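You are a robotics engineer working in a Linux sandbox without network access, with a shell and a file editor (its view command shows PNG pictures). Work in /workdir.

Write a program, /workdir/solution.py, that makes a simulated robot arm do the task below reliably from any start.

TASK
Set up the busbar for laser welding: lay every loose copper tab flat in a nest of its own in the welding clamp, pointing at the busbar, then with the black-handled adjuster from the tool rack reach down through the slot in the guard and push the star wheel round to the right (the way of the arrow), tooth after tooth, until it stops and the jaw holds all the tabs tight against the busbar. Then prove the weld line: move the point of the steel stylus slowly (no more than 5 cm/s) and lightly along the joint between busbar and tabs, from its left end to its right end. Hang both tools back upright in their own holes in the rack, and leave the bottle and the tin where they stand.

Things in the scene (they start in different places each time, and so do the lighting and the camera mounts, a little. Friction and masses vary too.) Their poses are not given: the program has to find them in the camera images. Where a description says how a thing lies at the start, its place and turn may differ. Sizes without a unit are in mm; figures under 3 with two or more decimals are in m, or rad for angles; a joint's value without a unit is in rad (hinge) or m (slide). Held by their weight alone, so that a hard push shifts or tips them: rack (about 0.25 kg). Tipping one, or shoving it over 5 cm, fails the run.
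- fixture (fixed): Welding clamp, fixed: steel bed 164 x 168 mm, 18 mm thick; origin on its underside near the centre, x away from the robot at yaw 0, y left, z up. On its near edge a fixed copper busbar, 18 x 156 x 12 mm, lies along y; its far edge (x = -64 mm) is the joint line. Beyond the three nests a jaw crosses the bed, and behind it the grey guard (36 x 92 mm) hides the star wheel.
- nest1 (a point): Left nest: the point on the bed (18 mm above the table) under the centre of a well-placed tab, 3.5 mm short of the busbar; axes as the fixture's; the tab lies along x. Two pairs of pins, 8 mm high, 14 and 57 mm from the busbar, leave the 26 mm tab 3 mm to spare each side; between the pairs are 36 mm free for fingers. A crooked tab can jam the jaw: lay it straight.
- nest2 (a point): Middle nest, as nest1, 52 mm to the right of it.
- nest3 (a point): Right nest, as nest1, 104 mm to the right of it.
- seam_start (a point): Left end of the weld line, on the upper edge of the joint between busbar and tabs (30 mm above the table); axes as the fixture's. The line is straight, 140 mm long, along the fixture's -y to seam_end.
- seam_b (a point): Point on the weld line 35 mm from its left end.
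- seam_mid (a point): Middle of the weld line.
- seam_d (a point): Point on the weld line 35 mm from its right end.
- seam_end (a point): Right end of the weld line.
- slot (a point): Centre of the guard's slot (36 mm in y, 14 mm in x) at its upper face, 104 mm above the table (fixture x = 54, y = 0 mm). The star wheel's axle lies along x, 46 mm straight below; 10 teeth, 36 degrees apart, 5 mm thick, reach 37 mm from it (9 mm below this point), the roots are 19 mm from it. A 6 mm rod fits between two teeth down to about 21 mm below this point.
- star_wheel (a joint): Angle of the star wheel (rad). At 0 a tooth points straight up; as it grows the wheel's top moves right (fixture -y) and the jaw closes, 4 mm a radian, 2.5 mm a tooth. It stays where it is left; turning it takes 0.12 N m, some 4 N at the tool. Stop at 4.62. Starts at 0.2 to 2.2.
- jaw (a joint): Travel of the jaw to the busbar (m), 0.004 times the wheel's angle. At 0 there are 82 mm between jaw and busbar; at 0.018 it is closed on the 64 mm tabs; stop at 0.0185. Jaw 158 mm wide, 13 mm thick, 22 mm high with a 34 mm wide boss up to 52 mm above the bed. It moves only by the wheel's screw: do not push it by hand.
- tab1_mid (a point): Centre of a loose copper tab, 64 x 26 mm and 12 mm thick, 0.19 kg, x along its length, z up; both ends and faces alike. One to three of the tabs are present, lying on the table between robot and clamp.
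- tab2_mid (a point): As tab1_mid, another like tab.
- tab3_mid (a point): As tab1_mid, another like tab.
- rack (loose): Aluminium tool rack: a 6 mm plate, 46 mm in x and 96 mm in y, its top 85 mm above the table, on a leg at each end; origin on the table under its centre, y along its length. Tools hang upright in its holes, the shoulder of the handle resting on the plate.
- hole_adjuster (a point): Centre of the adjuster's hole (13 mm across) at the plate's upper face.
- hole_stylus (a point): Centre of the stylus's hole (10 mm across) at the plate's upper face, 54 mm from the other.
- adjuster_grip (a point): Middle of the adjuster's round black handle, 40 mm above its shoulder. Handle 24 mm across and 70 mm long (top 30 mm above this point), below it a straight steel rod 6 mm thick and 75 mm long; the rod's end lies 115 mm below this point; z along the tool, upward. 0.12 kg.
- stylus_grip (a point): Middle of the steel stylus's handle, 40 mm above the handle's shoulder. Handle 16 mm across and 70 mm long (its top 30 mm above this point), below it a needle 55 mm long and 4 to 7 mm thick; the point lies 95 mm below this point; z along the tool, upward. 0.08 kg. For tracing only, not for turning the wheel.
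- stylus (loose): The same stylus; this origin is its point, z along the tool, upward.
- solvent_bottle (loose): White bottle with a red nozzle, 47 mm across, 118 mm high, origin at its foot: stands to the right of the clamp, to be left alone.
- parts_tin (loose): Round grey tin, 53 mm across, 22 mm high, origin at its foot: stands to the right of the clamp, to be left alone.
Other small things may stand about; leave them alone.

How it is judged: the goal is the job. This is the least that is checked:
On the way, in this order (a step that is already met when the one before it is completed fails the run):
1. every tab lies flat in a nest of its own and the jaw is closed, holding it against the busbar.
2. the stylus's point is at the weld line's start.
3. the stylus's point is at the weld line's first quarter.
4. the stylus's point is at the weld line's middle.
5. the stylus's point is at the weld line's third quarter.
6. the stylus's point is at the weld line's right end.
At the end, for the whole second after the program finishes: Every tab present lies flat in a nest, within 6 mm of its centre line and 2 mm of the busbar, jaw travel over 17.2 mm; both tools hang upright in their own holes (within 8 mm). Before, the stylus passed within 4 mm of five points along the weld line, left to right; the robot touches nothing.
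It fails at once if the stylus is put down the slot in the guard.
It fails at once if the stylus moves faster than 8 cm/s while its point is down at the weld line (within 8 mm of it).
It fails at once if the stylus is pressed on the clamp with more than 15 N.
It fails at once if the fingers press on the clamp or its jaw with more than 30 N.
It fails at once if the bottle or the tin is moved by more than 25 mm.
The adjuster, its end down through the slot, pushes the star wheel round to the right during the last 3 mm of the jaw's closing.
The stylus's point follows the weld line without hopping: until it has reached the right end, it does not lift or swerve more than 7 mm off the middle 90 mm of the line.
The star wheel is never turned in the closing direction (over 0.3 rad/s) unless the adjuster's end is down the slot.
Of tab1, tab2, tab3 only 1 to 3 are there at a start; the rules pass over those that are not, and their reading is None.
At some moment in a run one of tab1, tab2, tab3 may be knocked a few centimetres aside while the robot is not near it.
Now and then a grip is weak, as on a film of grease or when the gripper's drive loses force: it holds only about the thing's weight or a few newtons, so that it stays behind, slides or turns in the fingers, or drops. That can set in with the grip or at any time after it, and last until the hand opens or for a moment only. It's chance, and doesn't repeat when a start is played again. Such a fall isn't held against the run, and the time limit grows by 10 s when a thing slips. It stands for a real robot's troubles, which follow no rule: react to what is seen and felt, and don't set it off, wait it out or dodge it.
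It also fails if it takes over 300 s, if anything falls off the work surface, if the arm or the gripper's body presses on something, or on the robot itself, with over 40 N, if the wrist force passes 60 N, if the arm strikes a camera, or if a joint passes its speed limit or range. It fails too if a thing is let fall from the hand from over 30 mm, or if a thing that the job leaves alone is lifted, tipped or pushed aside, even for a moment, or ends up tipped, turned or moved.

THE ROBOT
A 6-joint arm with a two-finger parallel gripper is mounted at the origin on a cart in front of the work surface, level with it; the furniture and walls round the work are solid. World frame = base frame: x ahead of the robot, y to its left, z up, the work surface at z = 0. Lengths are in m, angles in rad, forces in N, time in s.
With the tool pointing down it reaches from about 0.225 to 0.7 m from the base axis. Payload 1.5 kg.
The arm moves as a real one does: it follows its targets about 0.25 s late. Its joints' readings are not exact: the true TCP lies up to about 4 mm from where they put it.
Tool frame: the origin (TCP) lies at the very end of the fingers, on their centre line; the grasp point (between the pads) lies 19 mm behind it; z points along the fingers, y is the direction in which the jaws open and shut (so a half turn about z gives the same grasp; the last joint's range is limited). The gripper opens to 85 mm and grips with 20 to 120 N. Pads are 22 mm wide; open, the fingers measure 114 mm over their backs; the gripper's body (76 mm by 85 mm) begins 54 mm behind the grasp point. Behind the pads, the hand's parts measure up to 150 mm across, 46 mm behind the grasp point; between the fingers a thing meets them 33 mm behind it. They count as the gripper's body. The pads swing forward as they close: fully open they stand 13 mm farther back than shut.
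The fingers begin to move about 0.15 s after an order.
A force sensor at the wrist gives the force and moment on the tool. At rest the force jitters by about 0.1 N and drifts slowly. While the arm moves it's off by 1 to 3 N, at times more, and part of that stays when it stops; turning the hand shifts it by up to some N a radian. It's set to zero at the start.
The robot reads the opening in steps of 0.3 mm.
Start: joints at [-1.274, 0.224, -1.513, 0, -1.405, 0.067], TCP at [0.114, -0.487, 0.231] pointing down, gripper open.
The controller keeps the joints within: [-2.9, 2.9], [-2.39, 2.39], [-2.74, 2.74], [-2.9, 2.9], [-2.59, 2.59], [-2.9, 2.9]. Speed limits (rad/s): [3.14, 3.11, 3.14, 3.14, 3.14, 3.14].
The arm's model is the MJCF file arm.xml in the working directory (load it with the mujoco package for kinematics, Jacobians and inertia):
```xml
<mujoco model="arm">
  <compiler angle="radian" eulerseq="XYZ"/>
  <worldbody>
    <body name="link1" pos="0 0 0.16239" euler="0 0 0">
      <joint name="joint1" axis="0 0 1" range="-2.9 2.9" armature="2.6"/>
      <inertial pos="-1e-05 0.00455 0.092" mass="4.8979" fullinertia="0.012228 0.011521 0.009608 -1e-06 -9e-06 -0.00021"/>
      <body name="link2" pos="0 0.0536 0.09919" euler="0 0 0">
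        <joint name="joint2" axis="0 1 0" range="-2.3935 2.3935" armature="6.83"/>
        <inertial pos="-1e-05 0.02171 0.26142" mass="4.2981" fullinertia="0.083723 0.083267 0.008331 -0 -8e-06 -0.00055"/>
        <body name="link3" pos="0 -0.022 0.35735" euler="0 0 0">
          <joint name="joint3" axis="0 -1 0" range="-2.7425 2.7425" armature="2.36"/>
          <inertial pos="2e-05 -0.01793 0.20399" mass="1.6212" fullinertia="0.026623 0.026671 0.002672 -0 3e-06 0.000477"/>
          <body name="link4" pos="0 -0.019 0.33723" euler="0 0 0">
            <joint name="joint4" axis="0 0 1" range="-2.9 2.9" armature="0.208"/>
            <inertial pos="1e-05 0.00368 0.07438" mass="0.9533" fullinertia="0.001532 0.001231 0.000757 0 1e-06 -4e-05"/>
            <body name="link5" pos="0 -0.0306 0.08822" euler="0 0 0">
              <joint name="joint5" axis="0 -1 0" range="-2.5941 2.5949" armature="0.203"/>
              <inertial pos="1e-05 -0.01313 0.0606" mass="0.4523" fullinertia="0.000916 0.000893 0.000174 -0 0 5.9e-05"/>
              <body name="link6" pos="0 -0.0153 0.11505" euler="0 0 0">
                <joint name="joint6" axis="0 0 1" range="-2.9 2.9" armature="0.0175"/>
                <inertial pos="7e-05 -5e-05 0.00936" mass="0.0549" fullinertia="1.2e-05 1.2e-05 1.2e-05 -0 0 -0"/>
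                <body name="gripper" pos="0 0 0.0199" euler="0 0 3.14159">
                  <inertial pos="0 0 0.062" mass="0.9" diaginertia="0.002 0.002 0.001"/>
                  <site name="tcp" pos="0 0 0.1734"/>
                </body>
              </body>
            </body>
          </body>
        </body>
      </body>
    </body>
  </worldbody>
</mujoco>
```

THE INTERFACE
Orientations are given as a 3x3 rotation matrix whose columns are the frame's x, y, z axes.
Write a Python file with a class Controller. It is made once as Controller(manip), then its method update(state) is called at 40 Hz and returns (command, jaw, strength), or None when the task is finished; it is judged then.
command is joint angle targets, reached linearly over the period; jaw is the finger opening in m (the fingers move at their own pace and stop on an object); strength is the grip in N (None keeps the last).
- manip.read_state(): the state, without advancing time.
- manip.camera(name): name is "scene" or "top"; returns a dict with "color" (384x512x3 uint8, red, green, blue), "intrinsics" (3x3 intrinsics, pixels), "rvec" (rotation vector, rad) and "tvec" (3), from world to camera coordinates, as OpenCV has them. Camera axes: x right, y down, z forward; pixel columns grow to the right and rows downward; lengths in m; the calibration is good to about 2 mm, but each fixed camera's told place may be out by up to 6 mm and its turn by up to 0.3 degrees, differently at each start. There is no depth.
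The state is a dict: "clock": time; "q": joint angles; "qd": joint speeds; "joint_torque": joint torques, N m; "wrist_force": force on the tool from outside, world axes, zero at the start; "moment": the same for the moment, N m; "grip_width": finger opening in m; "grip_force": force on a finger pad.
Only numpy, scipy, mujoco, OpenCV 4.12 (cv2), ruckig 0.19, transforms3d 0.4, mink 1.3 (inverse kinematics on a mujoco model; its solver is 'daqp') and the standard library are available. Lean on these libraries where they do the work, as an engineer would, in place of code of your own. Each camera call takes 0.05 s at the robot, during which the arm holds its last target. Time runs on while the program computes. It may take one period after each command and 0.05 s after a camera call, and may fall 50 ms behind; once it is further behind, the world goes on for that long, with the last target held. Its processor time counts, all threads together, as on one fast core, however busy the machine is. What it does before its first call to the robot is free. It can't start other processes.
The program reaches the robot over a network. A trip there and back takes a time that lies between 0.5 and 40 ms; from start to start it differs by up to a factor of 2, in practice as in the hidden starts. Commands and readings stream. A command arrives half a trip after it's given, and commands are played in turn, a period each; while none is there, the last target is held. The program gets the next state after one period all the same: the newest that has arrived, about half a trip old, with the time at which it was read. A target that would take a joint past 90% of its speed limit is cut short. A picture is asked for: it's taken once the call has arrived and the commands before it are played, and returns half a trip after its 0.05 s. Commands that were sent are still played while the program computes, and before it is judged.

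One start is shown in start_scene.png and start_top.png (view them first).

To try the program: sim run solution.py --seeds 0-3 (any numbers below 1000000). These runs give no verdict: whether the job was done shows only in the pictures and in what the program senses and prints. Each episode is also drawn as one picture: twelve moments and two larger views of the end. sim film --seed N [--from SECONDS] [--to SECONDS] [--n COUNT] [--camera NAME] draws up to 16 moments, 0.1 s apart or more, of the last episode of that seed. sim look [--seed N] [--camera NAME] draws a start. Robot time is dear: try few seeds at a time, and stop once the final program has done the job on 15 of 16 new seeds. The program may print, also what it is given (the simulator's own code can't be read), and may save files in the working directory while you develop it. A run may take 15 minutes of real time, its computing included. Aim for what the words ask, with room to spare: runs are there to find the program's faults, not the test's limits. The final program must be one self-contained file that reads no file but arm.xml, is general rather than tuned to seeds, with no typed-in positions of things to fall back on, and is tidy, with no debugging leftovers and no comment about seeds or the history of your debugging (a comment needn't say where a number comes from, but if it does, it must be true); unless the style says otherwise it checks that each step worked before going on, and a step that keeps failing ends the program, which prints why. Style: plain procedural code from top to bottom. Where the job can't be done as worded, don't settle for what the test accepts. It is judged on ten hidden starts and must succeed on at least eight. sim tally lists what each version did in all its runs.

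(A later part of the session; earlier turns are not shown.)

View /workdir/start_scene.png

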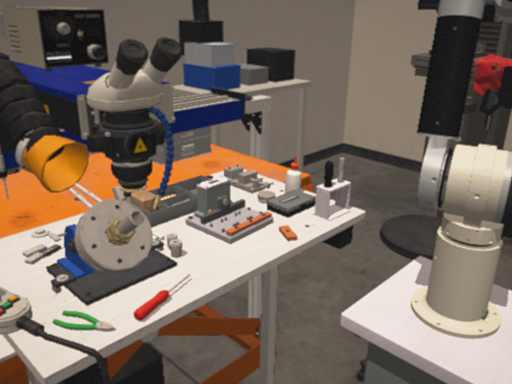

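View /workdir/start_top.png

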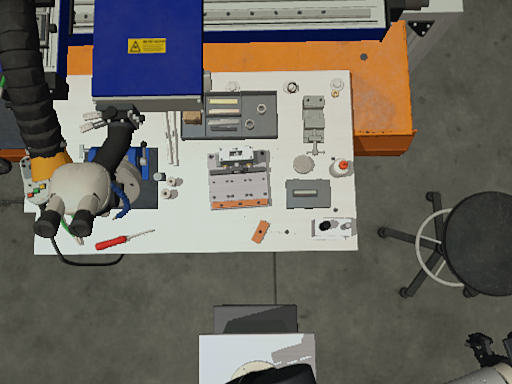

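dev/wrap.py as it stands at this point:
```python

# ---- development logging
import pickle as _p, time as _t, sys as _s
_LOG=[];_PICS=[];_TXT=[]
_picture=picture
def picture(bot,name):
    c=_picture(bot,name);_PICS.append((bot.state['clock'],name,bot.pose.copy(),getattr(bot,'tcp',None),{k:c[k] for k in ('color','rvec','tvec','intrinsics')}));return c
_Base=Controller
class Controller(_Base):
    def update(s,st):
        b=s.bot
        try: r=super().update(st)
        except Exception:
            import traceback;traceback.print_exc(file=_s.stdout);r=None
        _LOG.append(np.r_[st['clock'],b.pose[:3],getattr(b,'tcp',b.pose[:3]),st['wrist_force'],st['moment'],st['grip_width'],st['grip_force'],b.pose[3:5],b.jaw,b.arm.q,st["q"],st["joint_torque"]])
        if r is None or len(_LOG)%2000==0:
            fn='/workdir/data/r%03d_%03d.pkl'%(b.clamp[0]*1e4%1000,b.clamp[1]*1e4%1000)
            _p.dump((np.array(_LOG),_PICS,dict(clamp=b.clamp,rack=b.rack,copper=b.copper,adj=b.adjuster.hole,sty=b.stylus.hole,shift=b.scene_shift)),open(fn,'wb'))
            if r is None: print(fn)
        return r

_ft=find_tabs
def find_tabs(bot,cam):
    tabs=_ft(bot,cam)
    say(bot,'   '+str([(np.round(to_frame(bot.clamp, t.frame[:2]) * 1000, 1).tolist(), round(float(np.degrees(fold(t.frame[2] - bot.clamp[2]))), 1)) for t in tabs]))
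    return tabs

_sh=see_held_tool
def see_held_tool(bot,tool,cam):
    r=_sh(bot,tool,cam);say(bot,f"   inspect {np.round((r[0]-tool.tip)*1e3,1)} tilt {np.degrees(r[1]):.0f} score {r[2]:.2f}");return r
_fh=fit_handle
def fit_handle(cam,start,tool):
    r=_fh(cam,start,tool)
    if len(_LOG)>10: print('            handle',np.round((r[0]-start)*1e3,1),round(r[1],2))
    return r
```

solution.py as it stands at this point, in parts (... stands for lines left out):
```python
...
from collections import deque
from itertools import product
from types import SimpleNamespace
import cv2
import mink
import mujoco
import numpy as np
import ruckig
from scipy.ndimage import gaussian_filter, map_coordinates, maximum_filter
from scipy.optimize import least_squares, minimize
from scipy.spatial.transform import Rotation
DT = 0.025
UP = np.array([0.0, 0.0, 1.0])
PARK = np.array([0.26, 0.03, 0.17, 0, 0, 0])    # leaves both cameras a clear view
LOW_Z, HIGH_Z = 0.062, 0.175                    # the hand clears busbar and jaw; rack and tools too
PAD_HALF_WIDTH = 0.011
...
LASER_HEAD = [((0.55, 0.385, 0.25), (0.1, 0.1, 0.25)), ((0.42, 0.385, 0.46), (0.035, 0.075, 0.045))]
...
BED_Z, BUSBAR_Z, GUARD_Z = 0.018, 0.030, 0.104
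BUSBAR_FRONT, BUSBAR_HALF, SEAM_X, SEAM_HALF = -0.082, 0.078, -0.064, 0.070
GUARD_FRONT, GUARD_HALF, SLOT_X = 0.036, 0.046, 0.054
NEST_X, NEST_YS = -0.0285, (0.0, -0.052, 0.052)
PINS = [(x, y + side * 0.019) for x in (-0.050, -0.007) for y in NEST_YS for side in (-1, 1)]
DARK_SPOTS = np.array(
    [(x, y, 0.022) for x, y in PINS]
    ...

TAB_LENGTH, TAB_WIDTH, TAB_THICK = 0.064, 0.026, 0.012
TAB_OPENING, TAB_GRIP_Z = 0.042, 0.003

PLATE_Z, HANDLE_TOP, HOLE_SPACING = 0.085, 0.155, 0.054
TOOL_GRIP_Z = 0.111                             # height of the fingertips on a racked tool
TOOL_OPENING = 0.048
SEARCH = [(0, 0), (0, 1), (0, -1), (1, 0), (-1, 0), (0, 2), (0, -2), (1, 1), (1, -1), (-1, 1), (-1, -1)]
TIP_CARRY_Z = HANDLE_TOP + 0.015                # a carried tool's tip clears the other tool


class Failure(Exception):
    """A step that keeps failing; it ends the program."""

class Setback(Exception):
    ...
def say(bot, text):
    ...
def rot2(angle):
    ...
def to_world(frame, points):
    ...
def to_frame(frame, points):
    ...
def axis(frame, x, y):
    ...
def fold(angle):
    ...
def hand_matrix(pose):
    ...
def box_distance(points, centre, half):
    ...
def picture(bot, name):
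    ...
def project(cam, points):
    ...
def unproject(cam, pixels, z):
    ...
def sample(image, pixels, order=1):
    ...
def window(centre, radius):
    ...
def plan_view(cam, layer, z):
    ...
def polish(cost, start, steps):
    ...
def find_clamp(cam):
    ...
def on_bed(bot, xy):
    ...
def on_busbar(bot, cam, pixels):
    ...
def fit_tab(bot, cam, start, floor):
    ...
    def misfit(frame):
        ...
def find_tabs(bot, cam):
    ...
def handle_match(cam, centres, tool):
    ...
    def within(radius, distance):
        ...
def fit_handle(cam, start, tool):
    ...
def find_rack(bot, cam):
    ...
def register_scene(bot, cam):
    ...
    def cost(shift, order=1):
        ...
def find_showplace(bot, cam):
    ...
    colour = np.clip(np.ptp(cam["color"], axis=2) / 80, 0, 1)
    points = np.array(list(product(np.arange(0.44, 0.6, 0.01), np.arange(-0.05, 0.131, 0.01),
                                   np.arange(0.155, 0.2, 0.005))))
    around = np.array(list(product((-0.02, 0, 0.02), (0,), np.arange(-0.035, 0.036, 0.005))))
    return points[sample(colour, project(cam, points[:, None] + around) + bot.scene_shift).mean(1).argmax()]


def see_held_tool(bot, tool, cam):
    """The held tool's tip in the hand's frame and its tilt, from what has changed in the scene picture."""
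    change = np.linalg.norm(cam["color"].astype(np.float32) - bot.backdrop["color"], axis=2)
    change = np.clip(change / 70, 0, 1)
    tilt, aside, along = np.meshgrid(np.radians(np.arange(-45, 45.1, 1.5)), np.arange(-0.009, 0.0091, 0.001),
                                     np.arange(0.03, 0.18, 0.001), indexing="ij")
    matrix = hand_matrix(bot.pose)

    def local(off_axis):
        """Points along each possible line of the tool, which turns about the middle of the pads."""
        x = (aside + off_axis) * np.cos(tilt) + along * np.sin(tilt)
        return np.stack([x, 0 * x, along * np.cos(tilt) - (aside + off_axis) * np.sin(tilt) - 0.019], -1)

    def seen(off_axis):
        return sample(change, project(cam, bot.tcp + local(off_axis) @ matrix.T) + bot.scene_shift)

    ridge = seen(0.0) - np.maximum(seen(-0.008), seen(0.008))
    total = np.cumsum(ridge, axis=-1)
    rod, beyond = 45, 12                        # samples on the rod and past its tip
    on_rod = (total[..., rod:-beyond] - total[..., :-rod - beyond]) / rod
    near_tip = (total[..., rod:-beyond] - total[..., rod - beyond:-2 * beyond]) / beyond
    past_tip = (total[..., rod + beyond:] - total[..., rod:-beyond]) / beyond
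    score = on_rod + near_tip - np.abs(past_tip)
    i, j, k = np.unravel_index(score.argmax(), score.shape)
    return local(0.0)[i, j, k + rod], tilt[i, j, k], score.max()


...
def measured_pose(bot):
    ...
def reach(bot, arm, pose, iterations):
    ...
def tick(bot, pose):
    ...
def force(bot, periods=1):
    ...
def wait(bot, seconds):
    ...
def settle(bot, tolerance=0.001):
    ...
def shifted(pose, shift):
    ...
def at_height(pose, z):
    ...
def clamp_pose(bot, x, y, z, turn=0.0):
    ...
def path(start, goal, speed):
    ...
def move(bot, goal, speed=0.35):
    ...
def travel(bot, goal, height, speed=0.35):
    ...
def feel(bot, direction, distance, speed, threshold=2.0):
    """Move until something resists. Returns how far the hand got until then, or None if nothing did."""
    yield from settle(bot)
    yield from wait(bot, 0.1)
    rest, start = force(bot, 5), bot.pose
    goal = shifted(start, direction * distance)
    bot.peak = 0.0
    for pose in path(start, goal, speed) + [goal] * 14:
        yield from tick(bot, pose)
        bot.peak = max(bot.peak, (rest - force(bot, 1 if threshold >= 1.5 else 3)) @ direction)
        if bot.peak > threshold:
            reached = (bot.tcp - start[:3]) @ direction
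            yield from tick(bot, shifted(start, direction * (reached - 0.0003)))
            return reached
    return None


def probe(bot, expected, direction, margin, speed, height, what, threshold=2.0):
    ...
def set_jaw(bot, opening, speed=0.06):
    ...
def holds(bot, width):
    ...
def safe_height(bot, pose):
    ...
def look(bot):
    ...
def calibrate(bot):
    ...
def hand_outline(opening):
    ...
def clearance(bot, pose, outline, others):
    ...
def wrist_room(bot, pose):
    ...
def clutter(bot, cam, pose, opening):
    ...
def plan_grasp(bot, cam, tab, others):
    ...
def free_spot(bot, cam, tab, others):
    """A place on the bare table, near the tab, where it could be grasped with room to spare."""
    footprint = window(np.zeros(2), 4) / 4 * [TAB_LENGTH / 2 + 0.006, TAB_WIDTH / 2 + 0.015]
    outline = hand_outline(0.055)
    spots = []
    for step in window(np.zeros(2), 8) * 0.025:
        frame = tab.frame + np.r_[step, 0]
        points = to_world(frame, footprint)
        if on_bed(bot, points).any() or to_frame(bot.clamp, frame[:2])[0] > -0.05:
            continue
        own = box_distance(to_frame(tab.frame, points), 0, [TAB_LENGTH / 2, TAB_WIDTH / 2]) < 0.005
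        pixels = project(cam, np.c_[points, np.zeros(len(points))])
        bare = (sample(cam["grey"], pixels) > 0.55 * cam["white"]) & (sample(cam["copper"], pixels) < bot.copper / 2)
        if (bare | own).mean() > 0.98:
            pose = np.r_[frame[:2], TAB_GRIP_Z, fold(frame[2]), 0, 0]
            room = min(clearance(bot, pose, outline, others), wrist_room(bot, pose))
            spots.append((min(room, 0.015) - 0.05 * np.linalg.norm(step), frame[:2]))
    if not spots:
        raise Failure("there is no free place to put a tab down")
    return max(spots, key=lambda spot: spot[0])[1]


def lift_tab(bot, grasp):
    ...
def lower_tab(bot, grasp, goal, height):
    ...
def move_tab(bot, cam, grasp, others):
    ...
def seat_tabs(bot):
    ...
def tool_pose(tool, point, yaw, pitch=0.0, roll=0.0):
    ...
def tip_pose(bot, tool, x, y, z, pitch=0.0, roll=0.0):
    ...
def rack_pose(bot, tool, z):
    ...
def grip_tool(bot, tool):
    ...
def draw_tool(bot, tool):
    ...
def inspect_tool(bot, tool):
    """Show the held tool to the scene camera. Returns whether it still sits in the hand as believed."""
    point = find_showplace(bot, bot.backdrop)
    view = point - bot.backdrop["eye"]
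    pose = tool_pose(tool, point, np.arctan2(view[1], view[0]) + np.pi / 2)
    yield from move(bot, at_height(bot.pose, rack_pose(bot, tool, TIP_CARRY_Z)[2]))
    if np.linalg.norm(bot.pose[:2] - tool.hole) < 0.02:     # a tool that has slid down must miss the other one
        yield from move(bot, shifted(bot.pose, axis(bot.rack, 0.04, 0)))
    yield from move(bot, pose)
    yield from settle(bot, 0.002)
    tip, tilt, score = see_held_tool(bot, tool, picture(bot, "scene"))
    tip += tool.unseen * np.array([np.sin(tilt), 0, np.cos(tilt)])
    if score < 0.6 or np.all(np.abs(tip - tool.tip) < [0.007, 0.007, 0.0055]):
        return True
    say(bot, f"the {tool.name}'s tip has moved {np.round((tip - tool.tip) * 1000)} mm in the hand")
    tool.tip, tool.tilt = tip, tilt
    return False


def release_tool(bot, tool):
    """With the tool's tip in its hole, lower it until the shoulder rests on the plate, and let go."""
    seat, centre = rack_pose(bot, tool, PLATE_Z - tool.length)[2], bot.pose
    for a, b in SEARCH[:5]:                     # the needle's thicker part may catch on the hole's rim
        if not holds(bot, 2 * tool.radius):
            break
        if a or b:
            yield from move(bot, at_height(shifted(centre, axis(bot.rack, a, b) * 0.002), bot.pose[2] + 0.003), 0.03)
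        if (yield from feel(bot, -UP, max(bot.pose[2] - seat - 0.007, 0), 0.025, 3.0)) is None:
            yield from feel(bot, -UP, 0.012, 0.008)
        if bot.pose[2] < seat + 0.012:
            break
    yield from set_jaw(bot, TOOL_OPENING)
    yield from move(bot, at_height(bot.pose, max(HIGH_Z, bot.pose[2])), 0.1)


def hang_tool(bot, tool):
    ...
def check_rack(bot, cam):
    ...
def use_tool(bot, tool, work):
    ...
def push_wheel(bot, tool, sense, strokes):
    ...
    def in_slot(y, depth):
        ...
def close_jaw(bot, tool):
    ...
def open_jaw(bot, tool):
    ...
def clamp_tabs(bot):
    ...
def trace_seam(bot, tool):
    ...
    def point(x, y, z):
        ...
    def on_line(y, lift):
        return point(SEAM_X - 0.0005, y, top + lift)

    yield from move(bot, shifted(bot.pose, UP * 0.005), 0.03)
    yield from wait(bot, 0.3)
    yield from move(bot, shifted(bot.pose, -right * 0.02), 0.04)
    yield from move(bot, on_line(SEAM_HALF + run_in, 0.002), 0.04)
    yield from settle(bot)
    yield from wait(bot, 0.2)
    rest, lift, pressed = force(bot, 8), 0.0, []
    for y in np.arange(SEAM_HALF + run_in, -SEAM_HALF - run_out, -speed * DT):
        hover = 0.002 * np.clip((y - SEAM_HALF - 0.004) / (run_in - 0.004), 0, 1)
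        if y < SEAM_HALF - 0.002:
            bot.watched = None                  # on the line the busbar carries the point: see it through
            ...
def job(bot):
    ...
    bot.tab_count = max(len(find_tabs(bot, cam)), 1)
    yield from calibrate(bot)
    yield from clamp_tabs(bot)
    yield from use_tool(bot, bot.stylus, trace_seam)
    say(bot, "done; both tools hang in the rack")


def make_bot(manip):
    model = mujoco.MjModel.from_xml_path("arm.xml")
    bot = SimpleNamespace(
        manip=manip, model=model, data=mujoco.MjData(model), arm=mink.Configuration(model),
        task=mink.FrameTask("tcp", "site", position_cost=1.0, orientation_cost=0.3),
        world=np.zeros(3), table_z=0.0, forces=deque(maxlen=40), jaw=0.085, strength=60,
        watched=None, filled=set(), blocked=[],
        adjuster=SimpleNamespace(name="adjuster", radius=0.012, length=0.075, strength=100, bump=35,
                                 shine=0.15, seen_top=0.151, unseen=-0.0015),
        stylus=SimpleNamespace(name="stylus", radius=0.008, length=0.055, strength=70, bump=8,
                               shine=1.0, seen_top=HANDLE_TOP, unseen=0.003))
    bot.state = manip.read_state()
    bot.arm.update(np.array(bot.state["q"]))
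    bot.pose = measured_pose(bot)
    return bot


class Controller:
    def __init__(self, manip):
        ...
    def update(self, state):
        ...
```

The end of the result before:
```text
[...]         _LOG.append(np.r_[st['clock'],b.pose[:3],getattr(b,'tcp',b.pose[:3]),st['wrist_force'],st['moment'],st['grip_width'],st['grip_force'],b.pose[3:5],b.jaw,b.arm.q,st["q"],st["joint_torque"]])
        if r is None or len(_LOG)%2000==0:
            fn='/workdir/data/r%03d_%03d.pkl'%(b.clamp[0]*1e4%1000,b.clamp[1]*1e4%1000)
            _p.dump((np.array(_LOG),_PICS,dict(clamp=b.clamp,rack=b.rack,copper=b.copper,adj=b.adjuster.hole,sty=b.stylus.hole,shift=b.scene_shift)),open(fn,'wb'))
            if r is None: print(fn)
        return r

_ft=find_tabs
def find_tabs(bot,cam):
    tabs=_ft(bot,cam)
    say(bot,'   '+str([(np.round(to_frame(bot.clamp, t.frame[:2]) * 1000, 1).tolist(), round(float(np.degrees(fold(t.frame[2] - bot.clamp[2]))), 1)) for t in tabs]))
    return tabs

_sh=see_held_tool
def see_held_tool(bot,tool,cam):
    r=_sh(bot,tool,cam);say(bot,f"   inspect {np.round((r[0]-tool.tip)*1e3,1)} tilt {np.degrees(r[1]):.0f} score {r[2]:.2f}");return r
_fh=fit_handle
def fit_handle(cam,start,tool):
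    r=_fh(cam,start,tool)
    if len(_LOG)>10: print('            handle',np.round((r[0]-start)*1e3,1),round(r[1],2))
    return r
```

```bash
cd /workdir && cat > /tmp/e.py <<'EOF'
exec(open('dev/ed.py').read())
rep('''        bare = (sample(cam["grey"], pixels) > 0.55 * cam["white"]) & (sample(cam["copper"], pixels) < bot.copper / 2)
''','''        bare = sample(cam["grey"], pixels) > 0.55 * cam["white"]
        bare &= sample(cam["copper"], pixels) < bot.copper / 2
''')
rep('''            yield from move(bot, at_height(shifted(centre, axis(bot.rack, a, b) * 0.002), bot.pose[2] + 0.003), 0.03)
''','''            nudged = shifted(centre, axis(bot.rack, a, b) * 0.002)
            yield from move(bot, at_height(nudged, bot.pose[2] + 0.003), 0.03)
''')
rep('def see_held_tool(bot, tool, cam):','def see_held_tool(bot, cam):')
rep('''"""The held tool's tip in the hand's frame and its tilt, from what has changed in the scene picture."""''',
    '''"""The held tool's tip in the hand's frame, its tilt and a score, from the change in the scene picture."""''')
rep('see_held_tool(bot, tool, picture(bot, "scene"))','see_held_tool(bot, picture(bot, "scene"))')
rep('SEARCH = [(0, 0)','# Steps, in the rack\'s frame, by which a hole is felt for.\nSEARCH = [(0, 0)')
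rep('''    """Move until something resists. Returns how far the hand got until then, or None if nothing did."""
''','''    """Move until something resists. Returns how far the hand got until then, or None if nothing did.

    The greatest resistance on the way is left in `bot.peak`.
    """
''')
rep("# on the line the busbar carries the point: see it through","# once on the line, the point must not be lifted off")
rep('''def make_bot(manip):
''','''def make_bot(manip):
    """Everything the steps share.

    Of a tool: `radius` of its handle, `length` below the shoulder, `strength` of the grip, `bump` the
    force that counts as a collision, `shine` and `seen_top` the brightness and height of the handle's
    top in the top picture, `unseen` how far the tip reaches past where the scene picture shows it.
    """
''')
save()
EOF
python /tmp/e.py && sed -i 's/^def see_held_tool(bot,tool,cam):/def see_held_tool(bot,cam):/; s/r=_sh(bot,tool,cam);say(bot,f"   inspect {np.round((r\[0\]-tool.tip)\*1e3,1)}/r=_sh(bot,cam);say(bot,f"   inspect {np.round(r[0]*1e3,1)}/' dev/wrap.py
awk 'length>115{print FILENAME": "FNR": "length}' solution.py; python -m pyflakes solution.py 2>&1 | head; python -c "import ast;ast.parse(open('solution.py').read())"; cp solution.py dev/v5.py
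time sim run solution.py --seeds 100-103
```

```text
seed 100: ran (177.94 s, 2.07 s of it while the program computed)
  peaks (forces smoothed over 0.04 s; joint_speed as a share of its limit): {'wrist_N': 15.01, 'joint_speed': 0.85}
  printed:
      24.4 s  arm and camera differ by [ 1.9 12.1 -0.4] mm and 0.08 degrees
      26.3 s  0 of 3 tabs seated
      40.8 s  1 of 3 tabs seated
      54.2 s  2 of 3 tabs seated
      68.8 s  3 of 3 tabs seated
     115.0 s  the wheel has stopped, in stroke 6
     130.4 s  3 of 3 tabs tight against the busbar, gaps [0.9 1.2 1.1] mm
     161.8 s  weld line traced with 2.0 N, at most 2.6 N
     176.6 s  done; both tools hang in the rack
seed 101: ran (191.03 s, 2.35 s of it while the program computed)
  peaks (forces smoothed over 0.04 s; joint_speed as a share of its limit): {'wrist_N': 16.58, 'joint_speed': 0.84}
  printed:
      22.9 s  arm and camera differ by [-0.8  2.9 -0.5] mm and 0.14 degrees
      24.9 s  0 of 3 tabs seated
      39.6 s  1 of 3 tabs seated
      53.5 s  2 of 3 tabs seated
      69.3 s  2 of 3 tabs seated
      83.9 s  3 of 3 tabs seated
     128.7 s  the wheel has stopped, in stroke 5
     143.9 s  3 of 3 tabs tight against the busbar, gaps [0.9 0.9 0.4] mm
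     175.1 s  weld line traced with 1.9 N, at most 2.8 N
     189.7 s  done; both tools hang in the rack
seed 102: ran (188.55 s, 1.96 s of it while the program computed)
  peaks (forces smoothed over 0.04 s; joint_speed as a share of its limit): {'wrist_N': 19.32, 'joint_speed': 0.84}
  printed:
      21.8 s  arm and camera differ by [-6.4 -1.  -0.4] mm and 0.11 degrees
      23.7 s  0 of 1 tabs seated
      39.5 s  0 of 1 tabs seated
      53.7 s  1 of 1 tabs seated
      58.8 s  the grip on the adjuster is failing
     115.0 s  the wheel has stopped, in stroke 7
     130.1 s  1 of 1 tabs tight against the busbar, gaps [0.6] mm
     135.4 s  the grip on the stylus is failing
     172.7 s  weld line traced with 1.9 N, at most 3.0 N
     187.2 s  done; both tools hang in the rack
seed 103: ran (148.43 s, 1.75 s of it while the program computed)
  peaks (forces smoothed over 0.04 s; joint_speed as a share of its limit): {'wrist_N': 15.38, 'joint_speed': 0.84}
  printed:
      21.7 s  arm and camera differ by [-1.2 -8.  -0.4] mm and 0.43 degrees
      23.7 s  0 of 1 tabs seated
      38.2 s  1 of 1 tabs seated
      86.0 s  the wheel has stopped, in stroke 6
     101.3 s  1 of 1 tabs tight against the busbar, gaps [0.6] mm
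     132.4 s  weld line traced with 1.8 N, at most 3.1 N
     147.1 s  done; both tools hang in the rack
seed 100 drawn, picture: /workdir/pics/film_44_100.png
seed 101 drawn, picture: /workdir/pics/film_44_101.png
seed 102 drawn, picture: /workdir/pics/film_44_102.png
seed 103 drawn, picture: /workdir/pics/film_44_103.png
4 run

real	7m56.219s
user	0m0.047s
sys	0m0.017s
```

View /workdir/pics/film_44_100.png

View /workdir/pics/film_44_102.png

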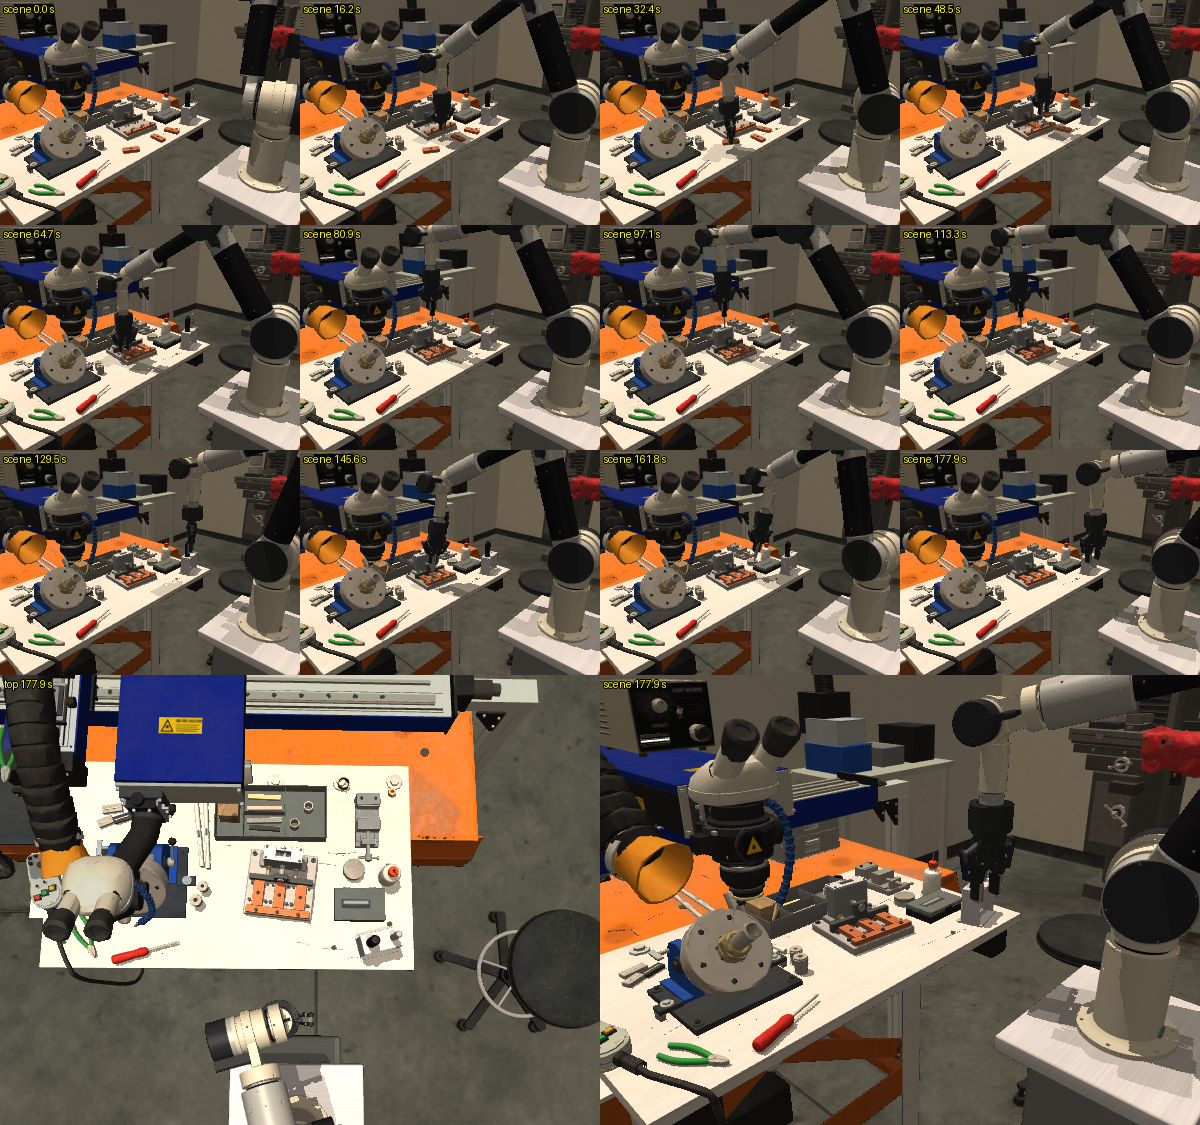

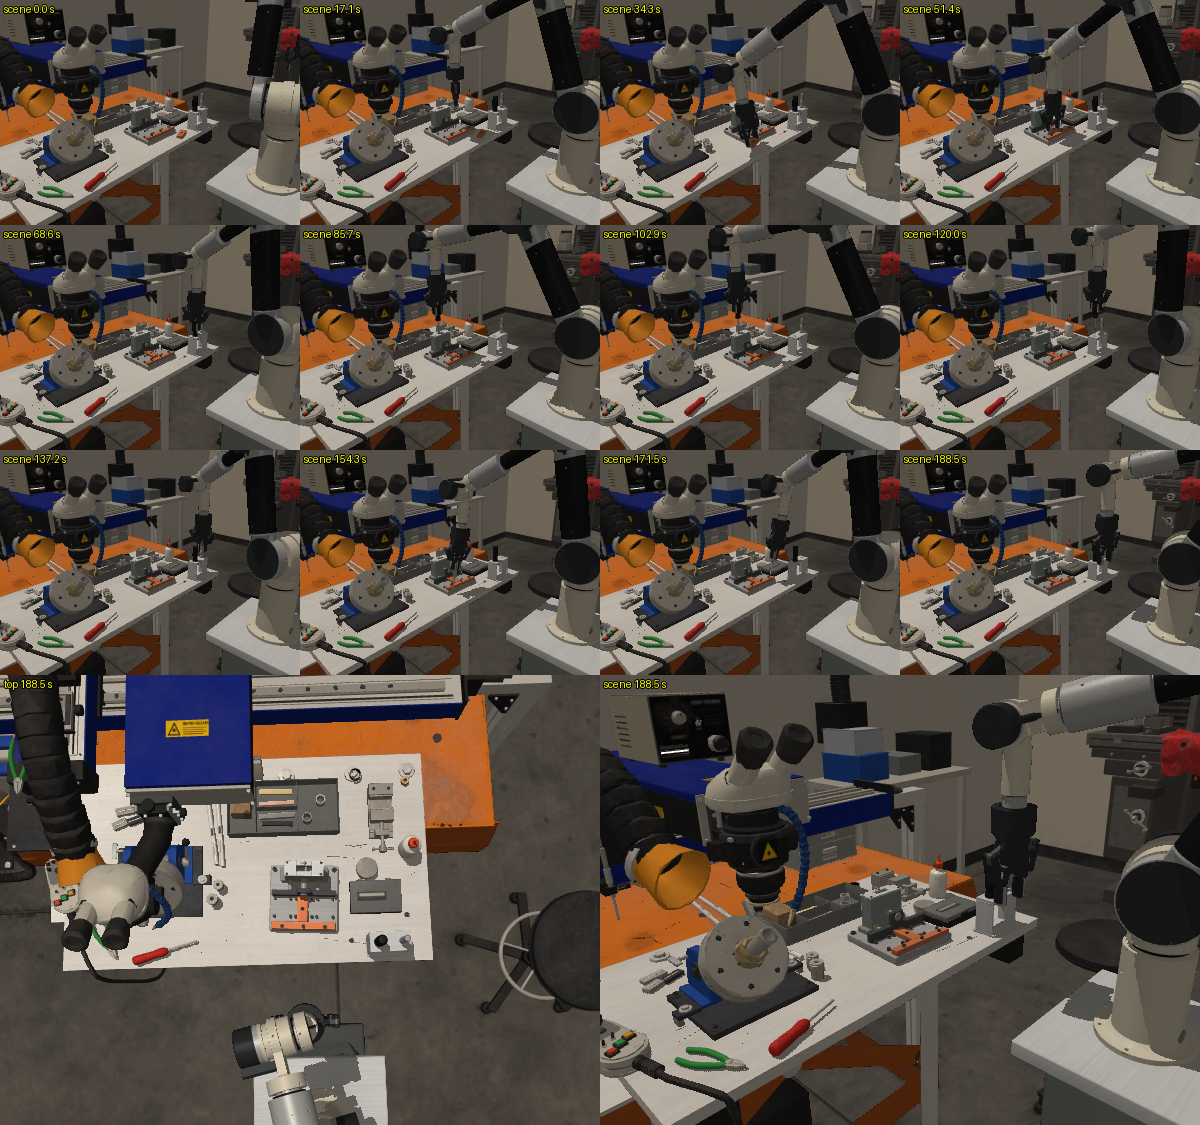

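```bash
cd /workdir && sim film --seed 101 --from 36 --to 84 --n 16 --camera top; sim film --seed 102 --from 22 --to 54 --n 12 --camera top
```

```text
picture: /workdir/pics/part_4_101.png
picture: /workdir/pics/part_5_102.png
```

View /workdir/pics/part_4_101.png

View /workdir/pics/part_5_102.png

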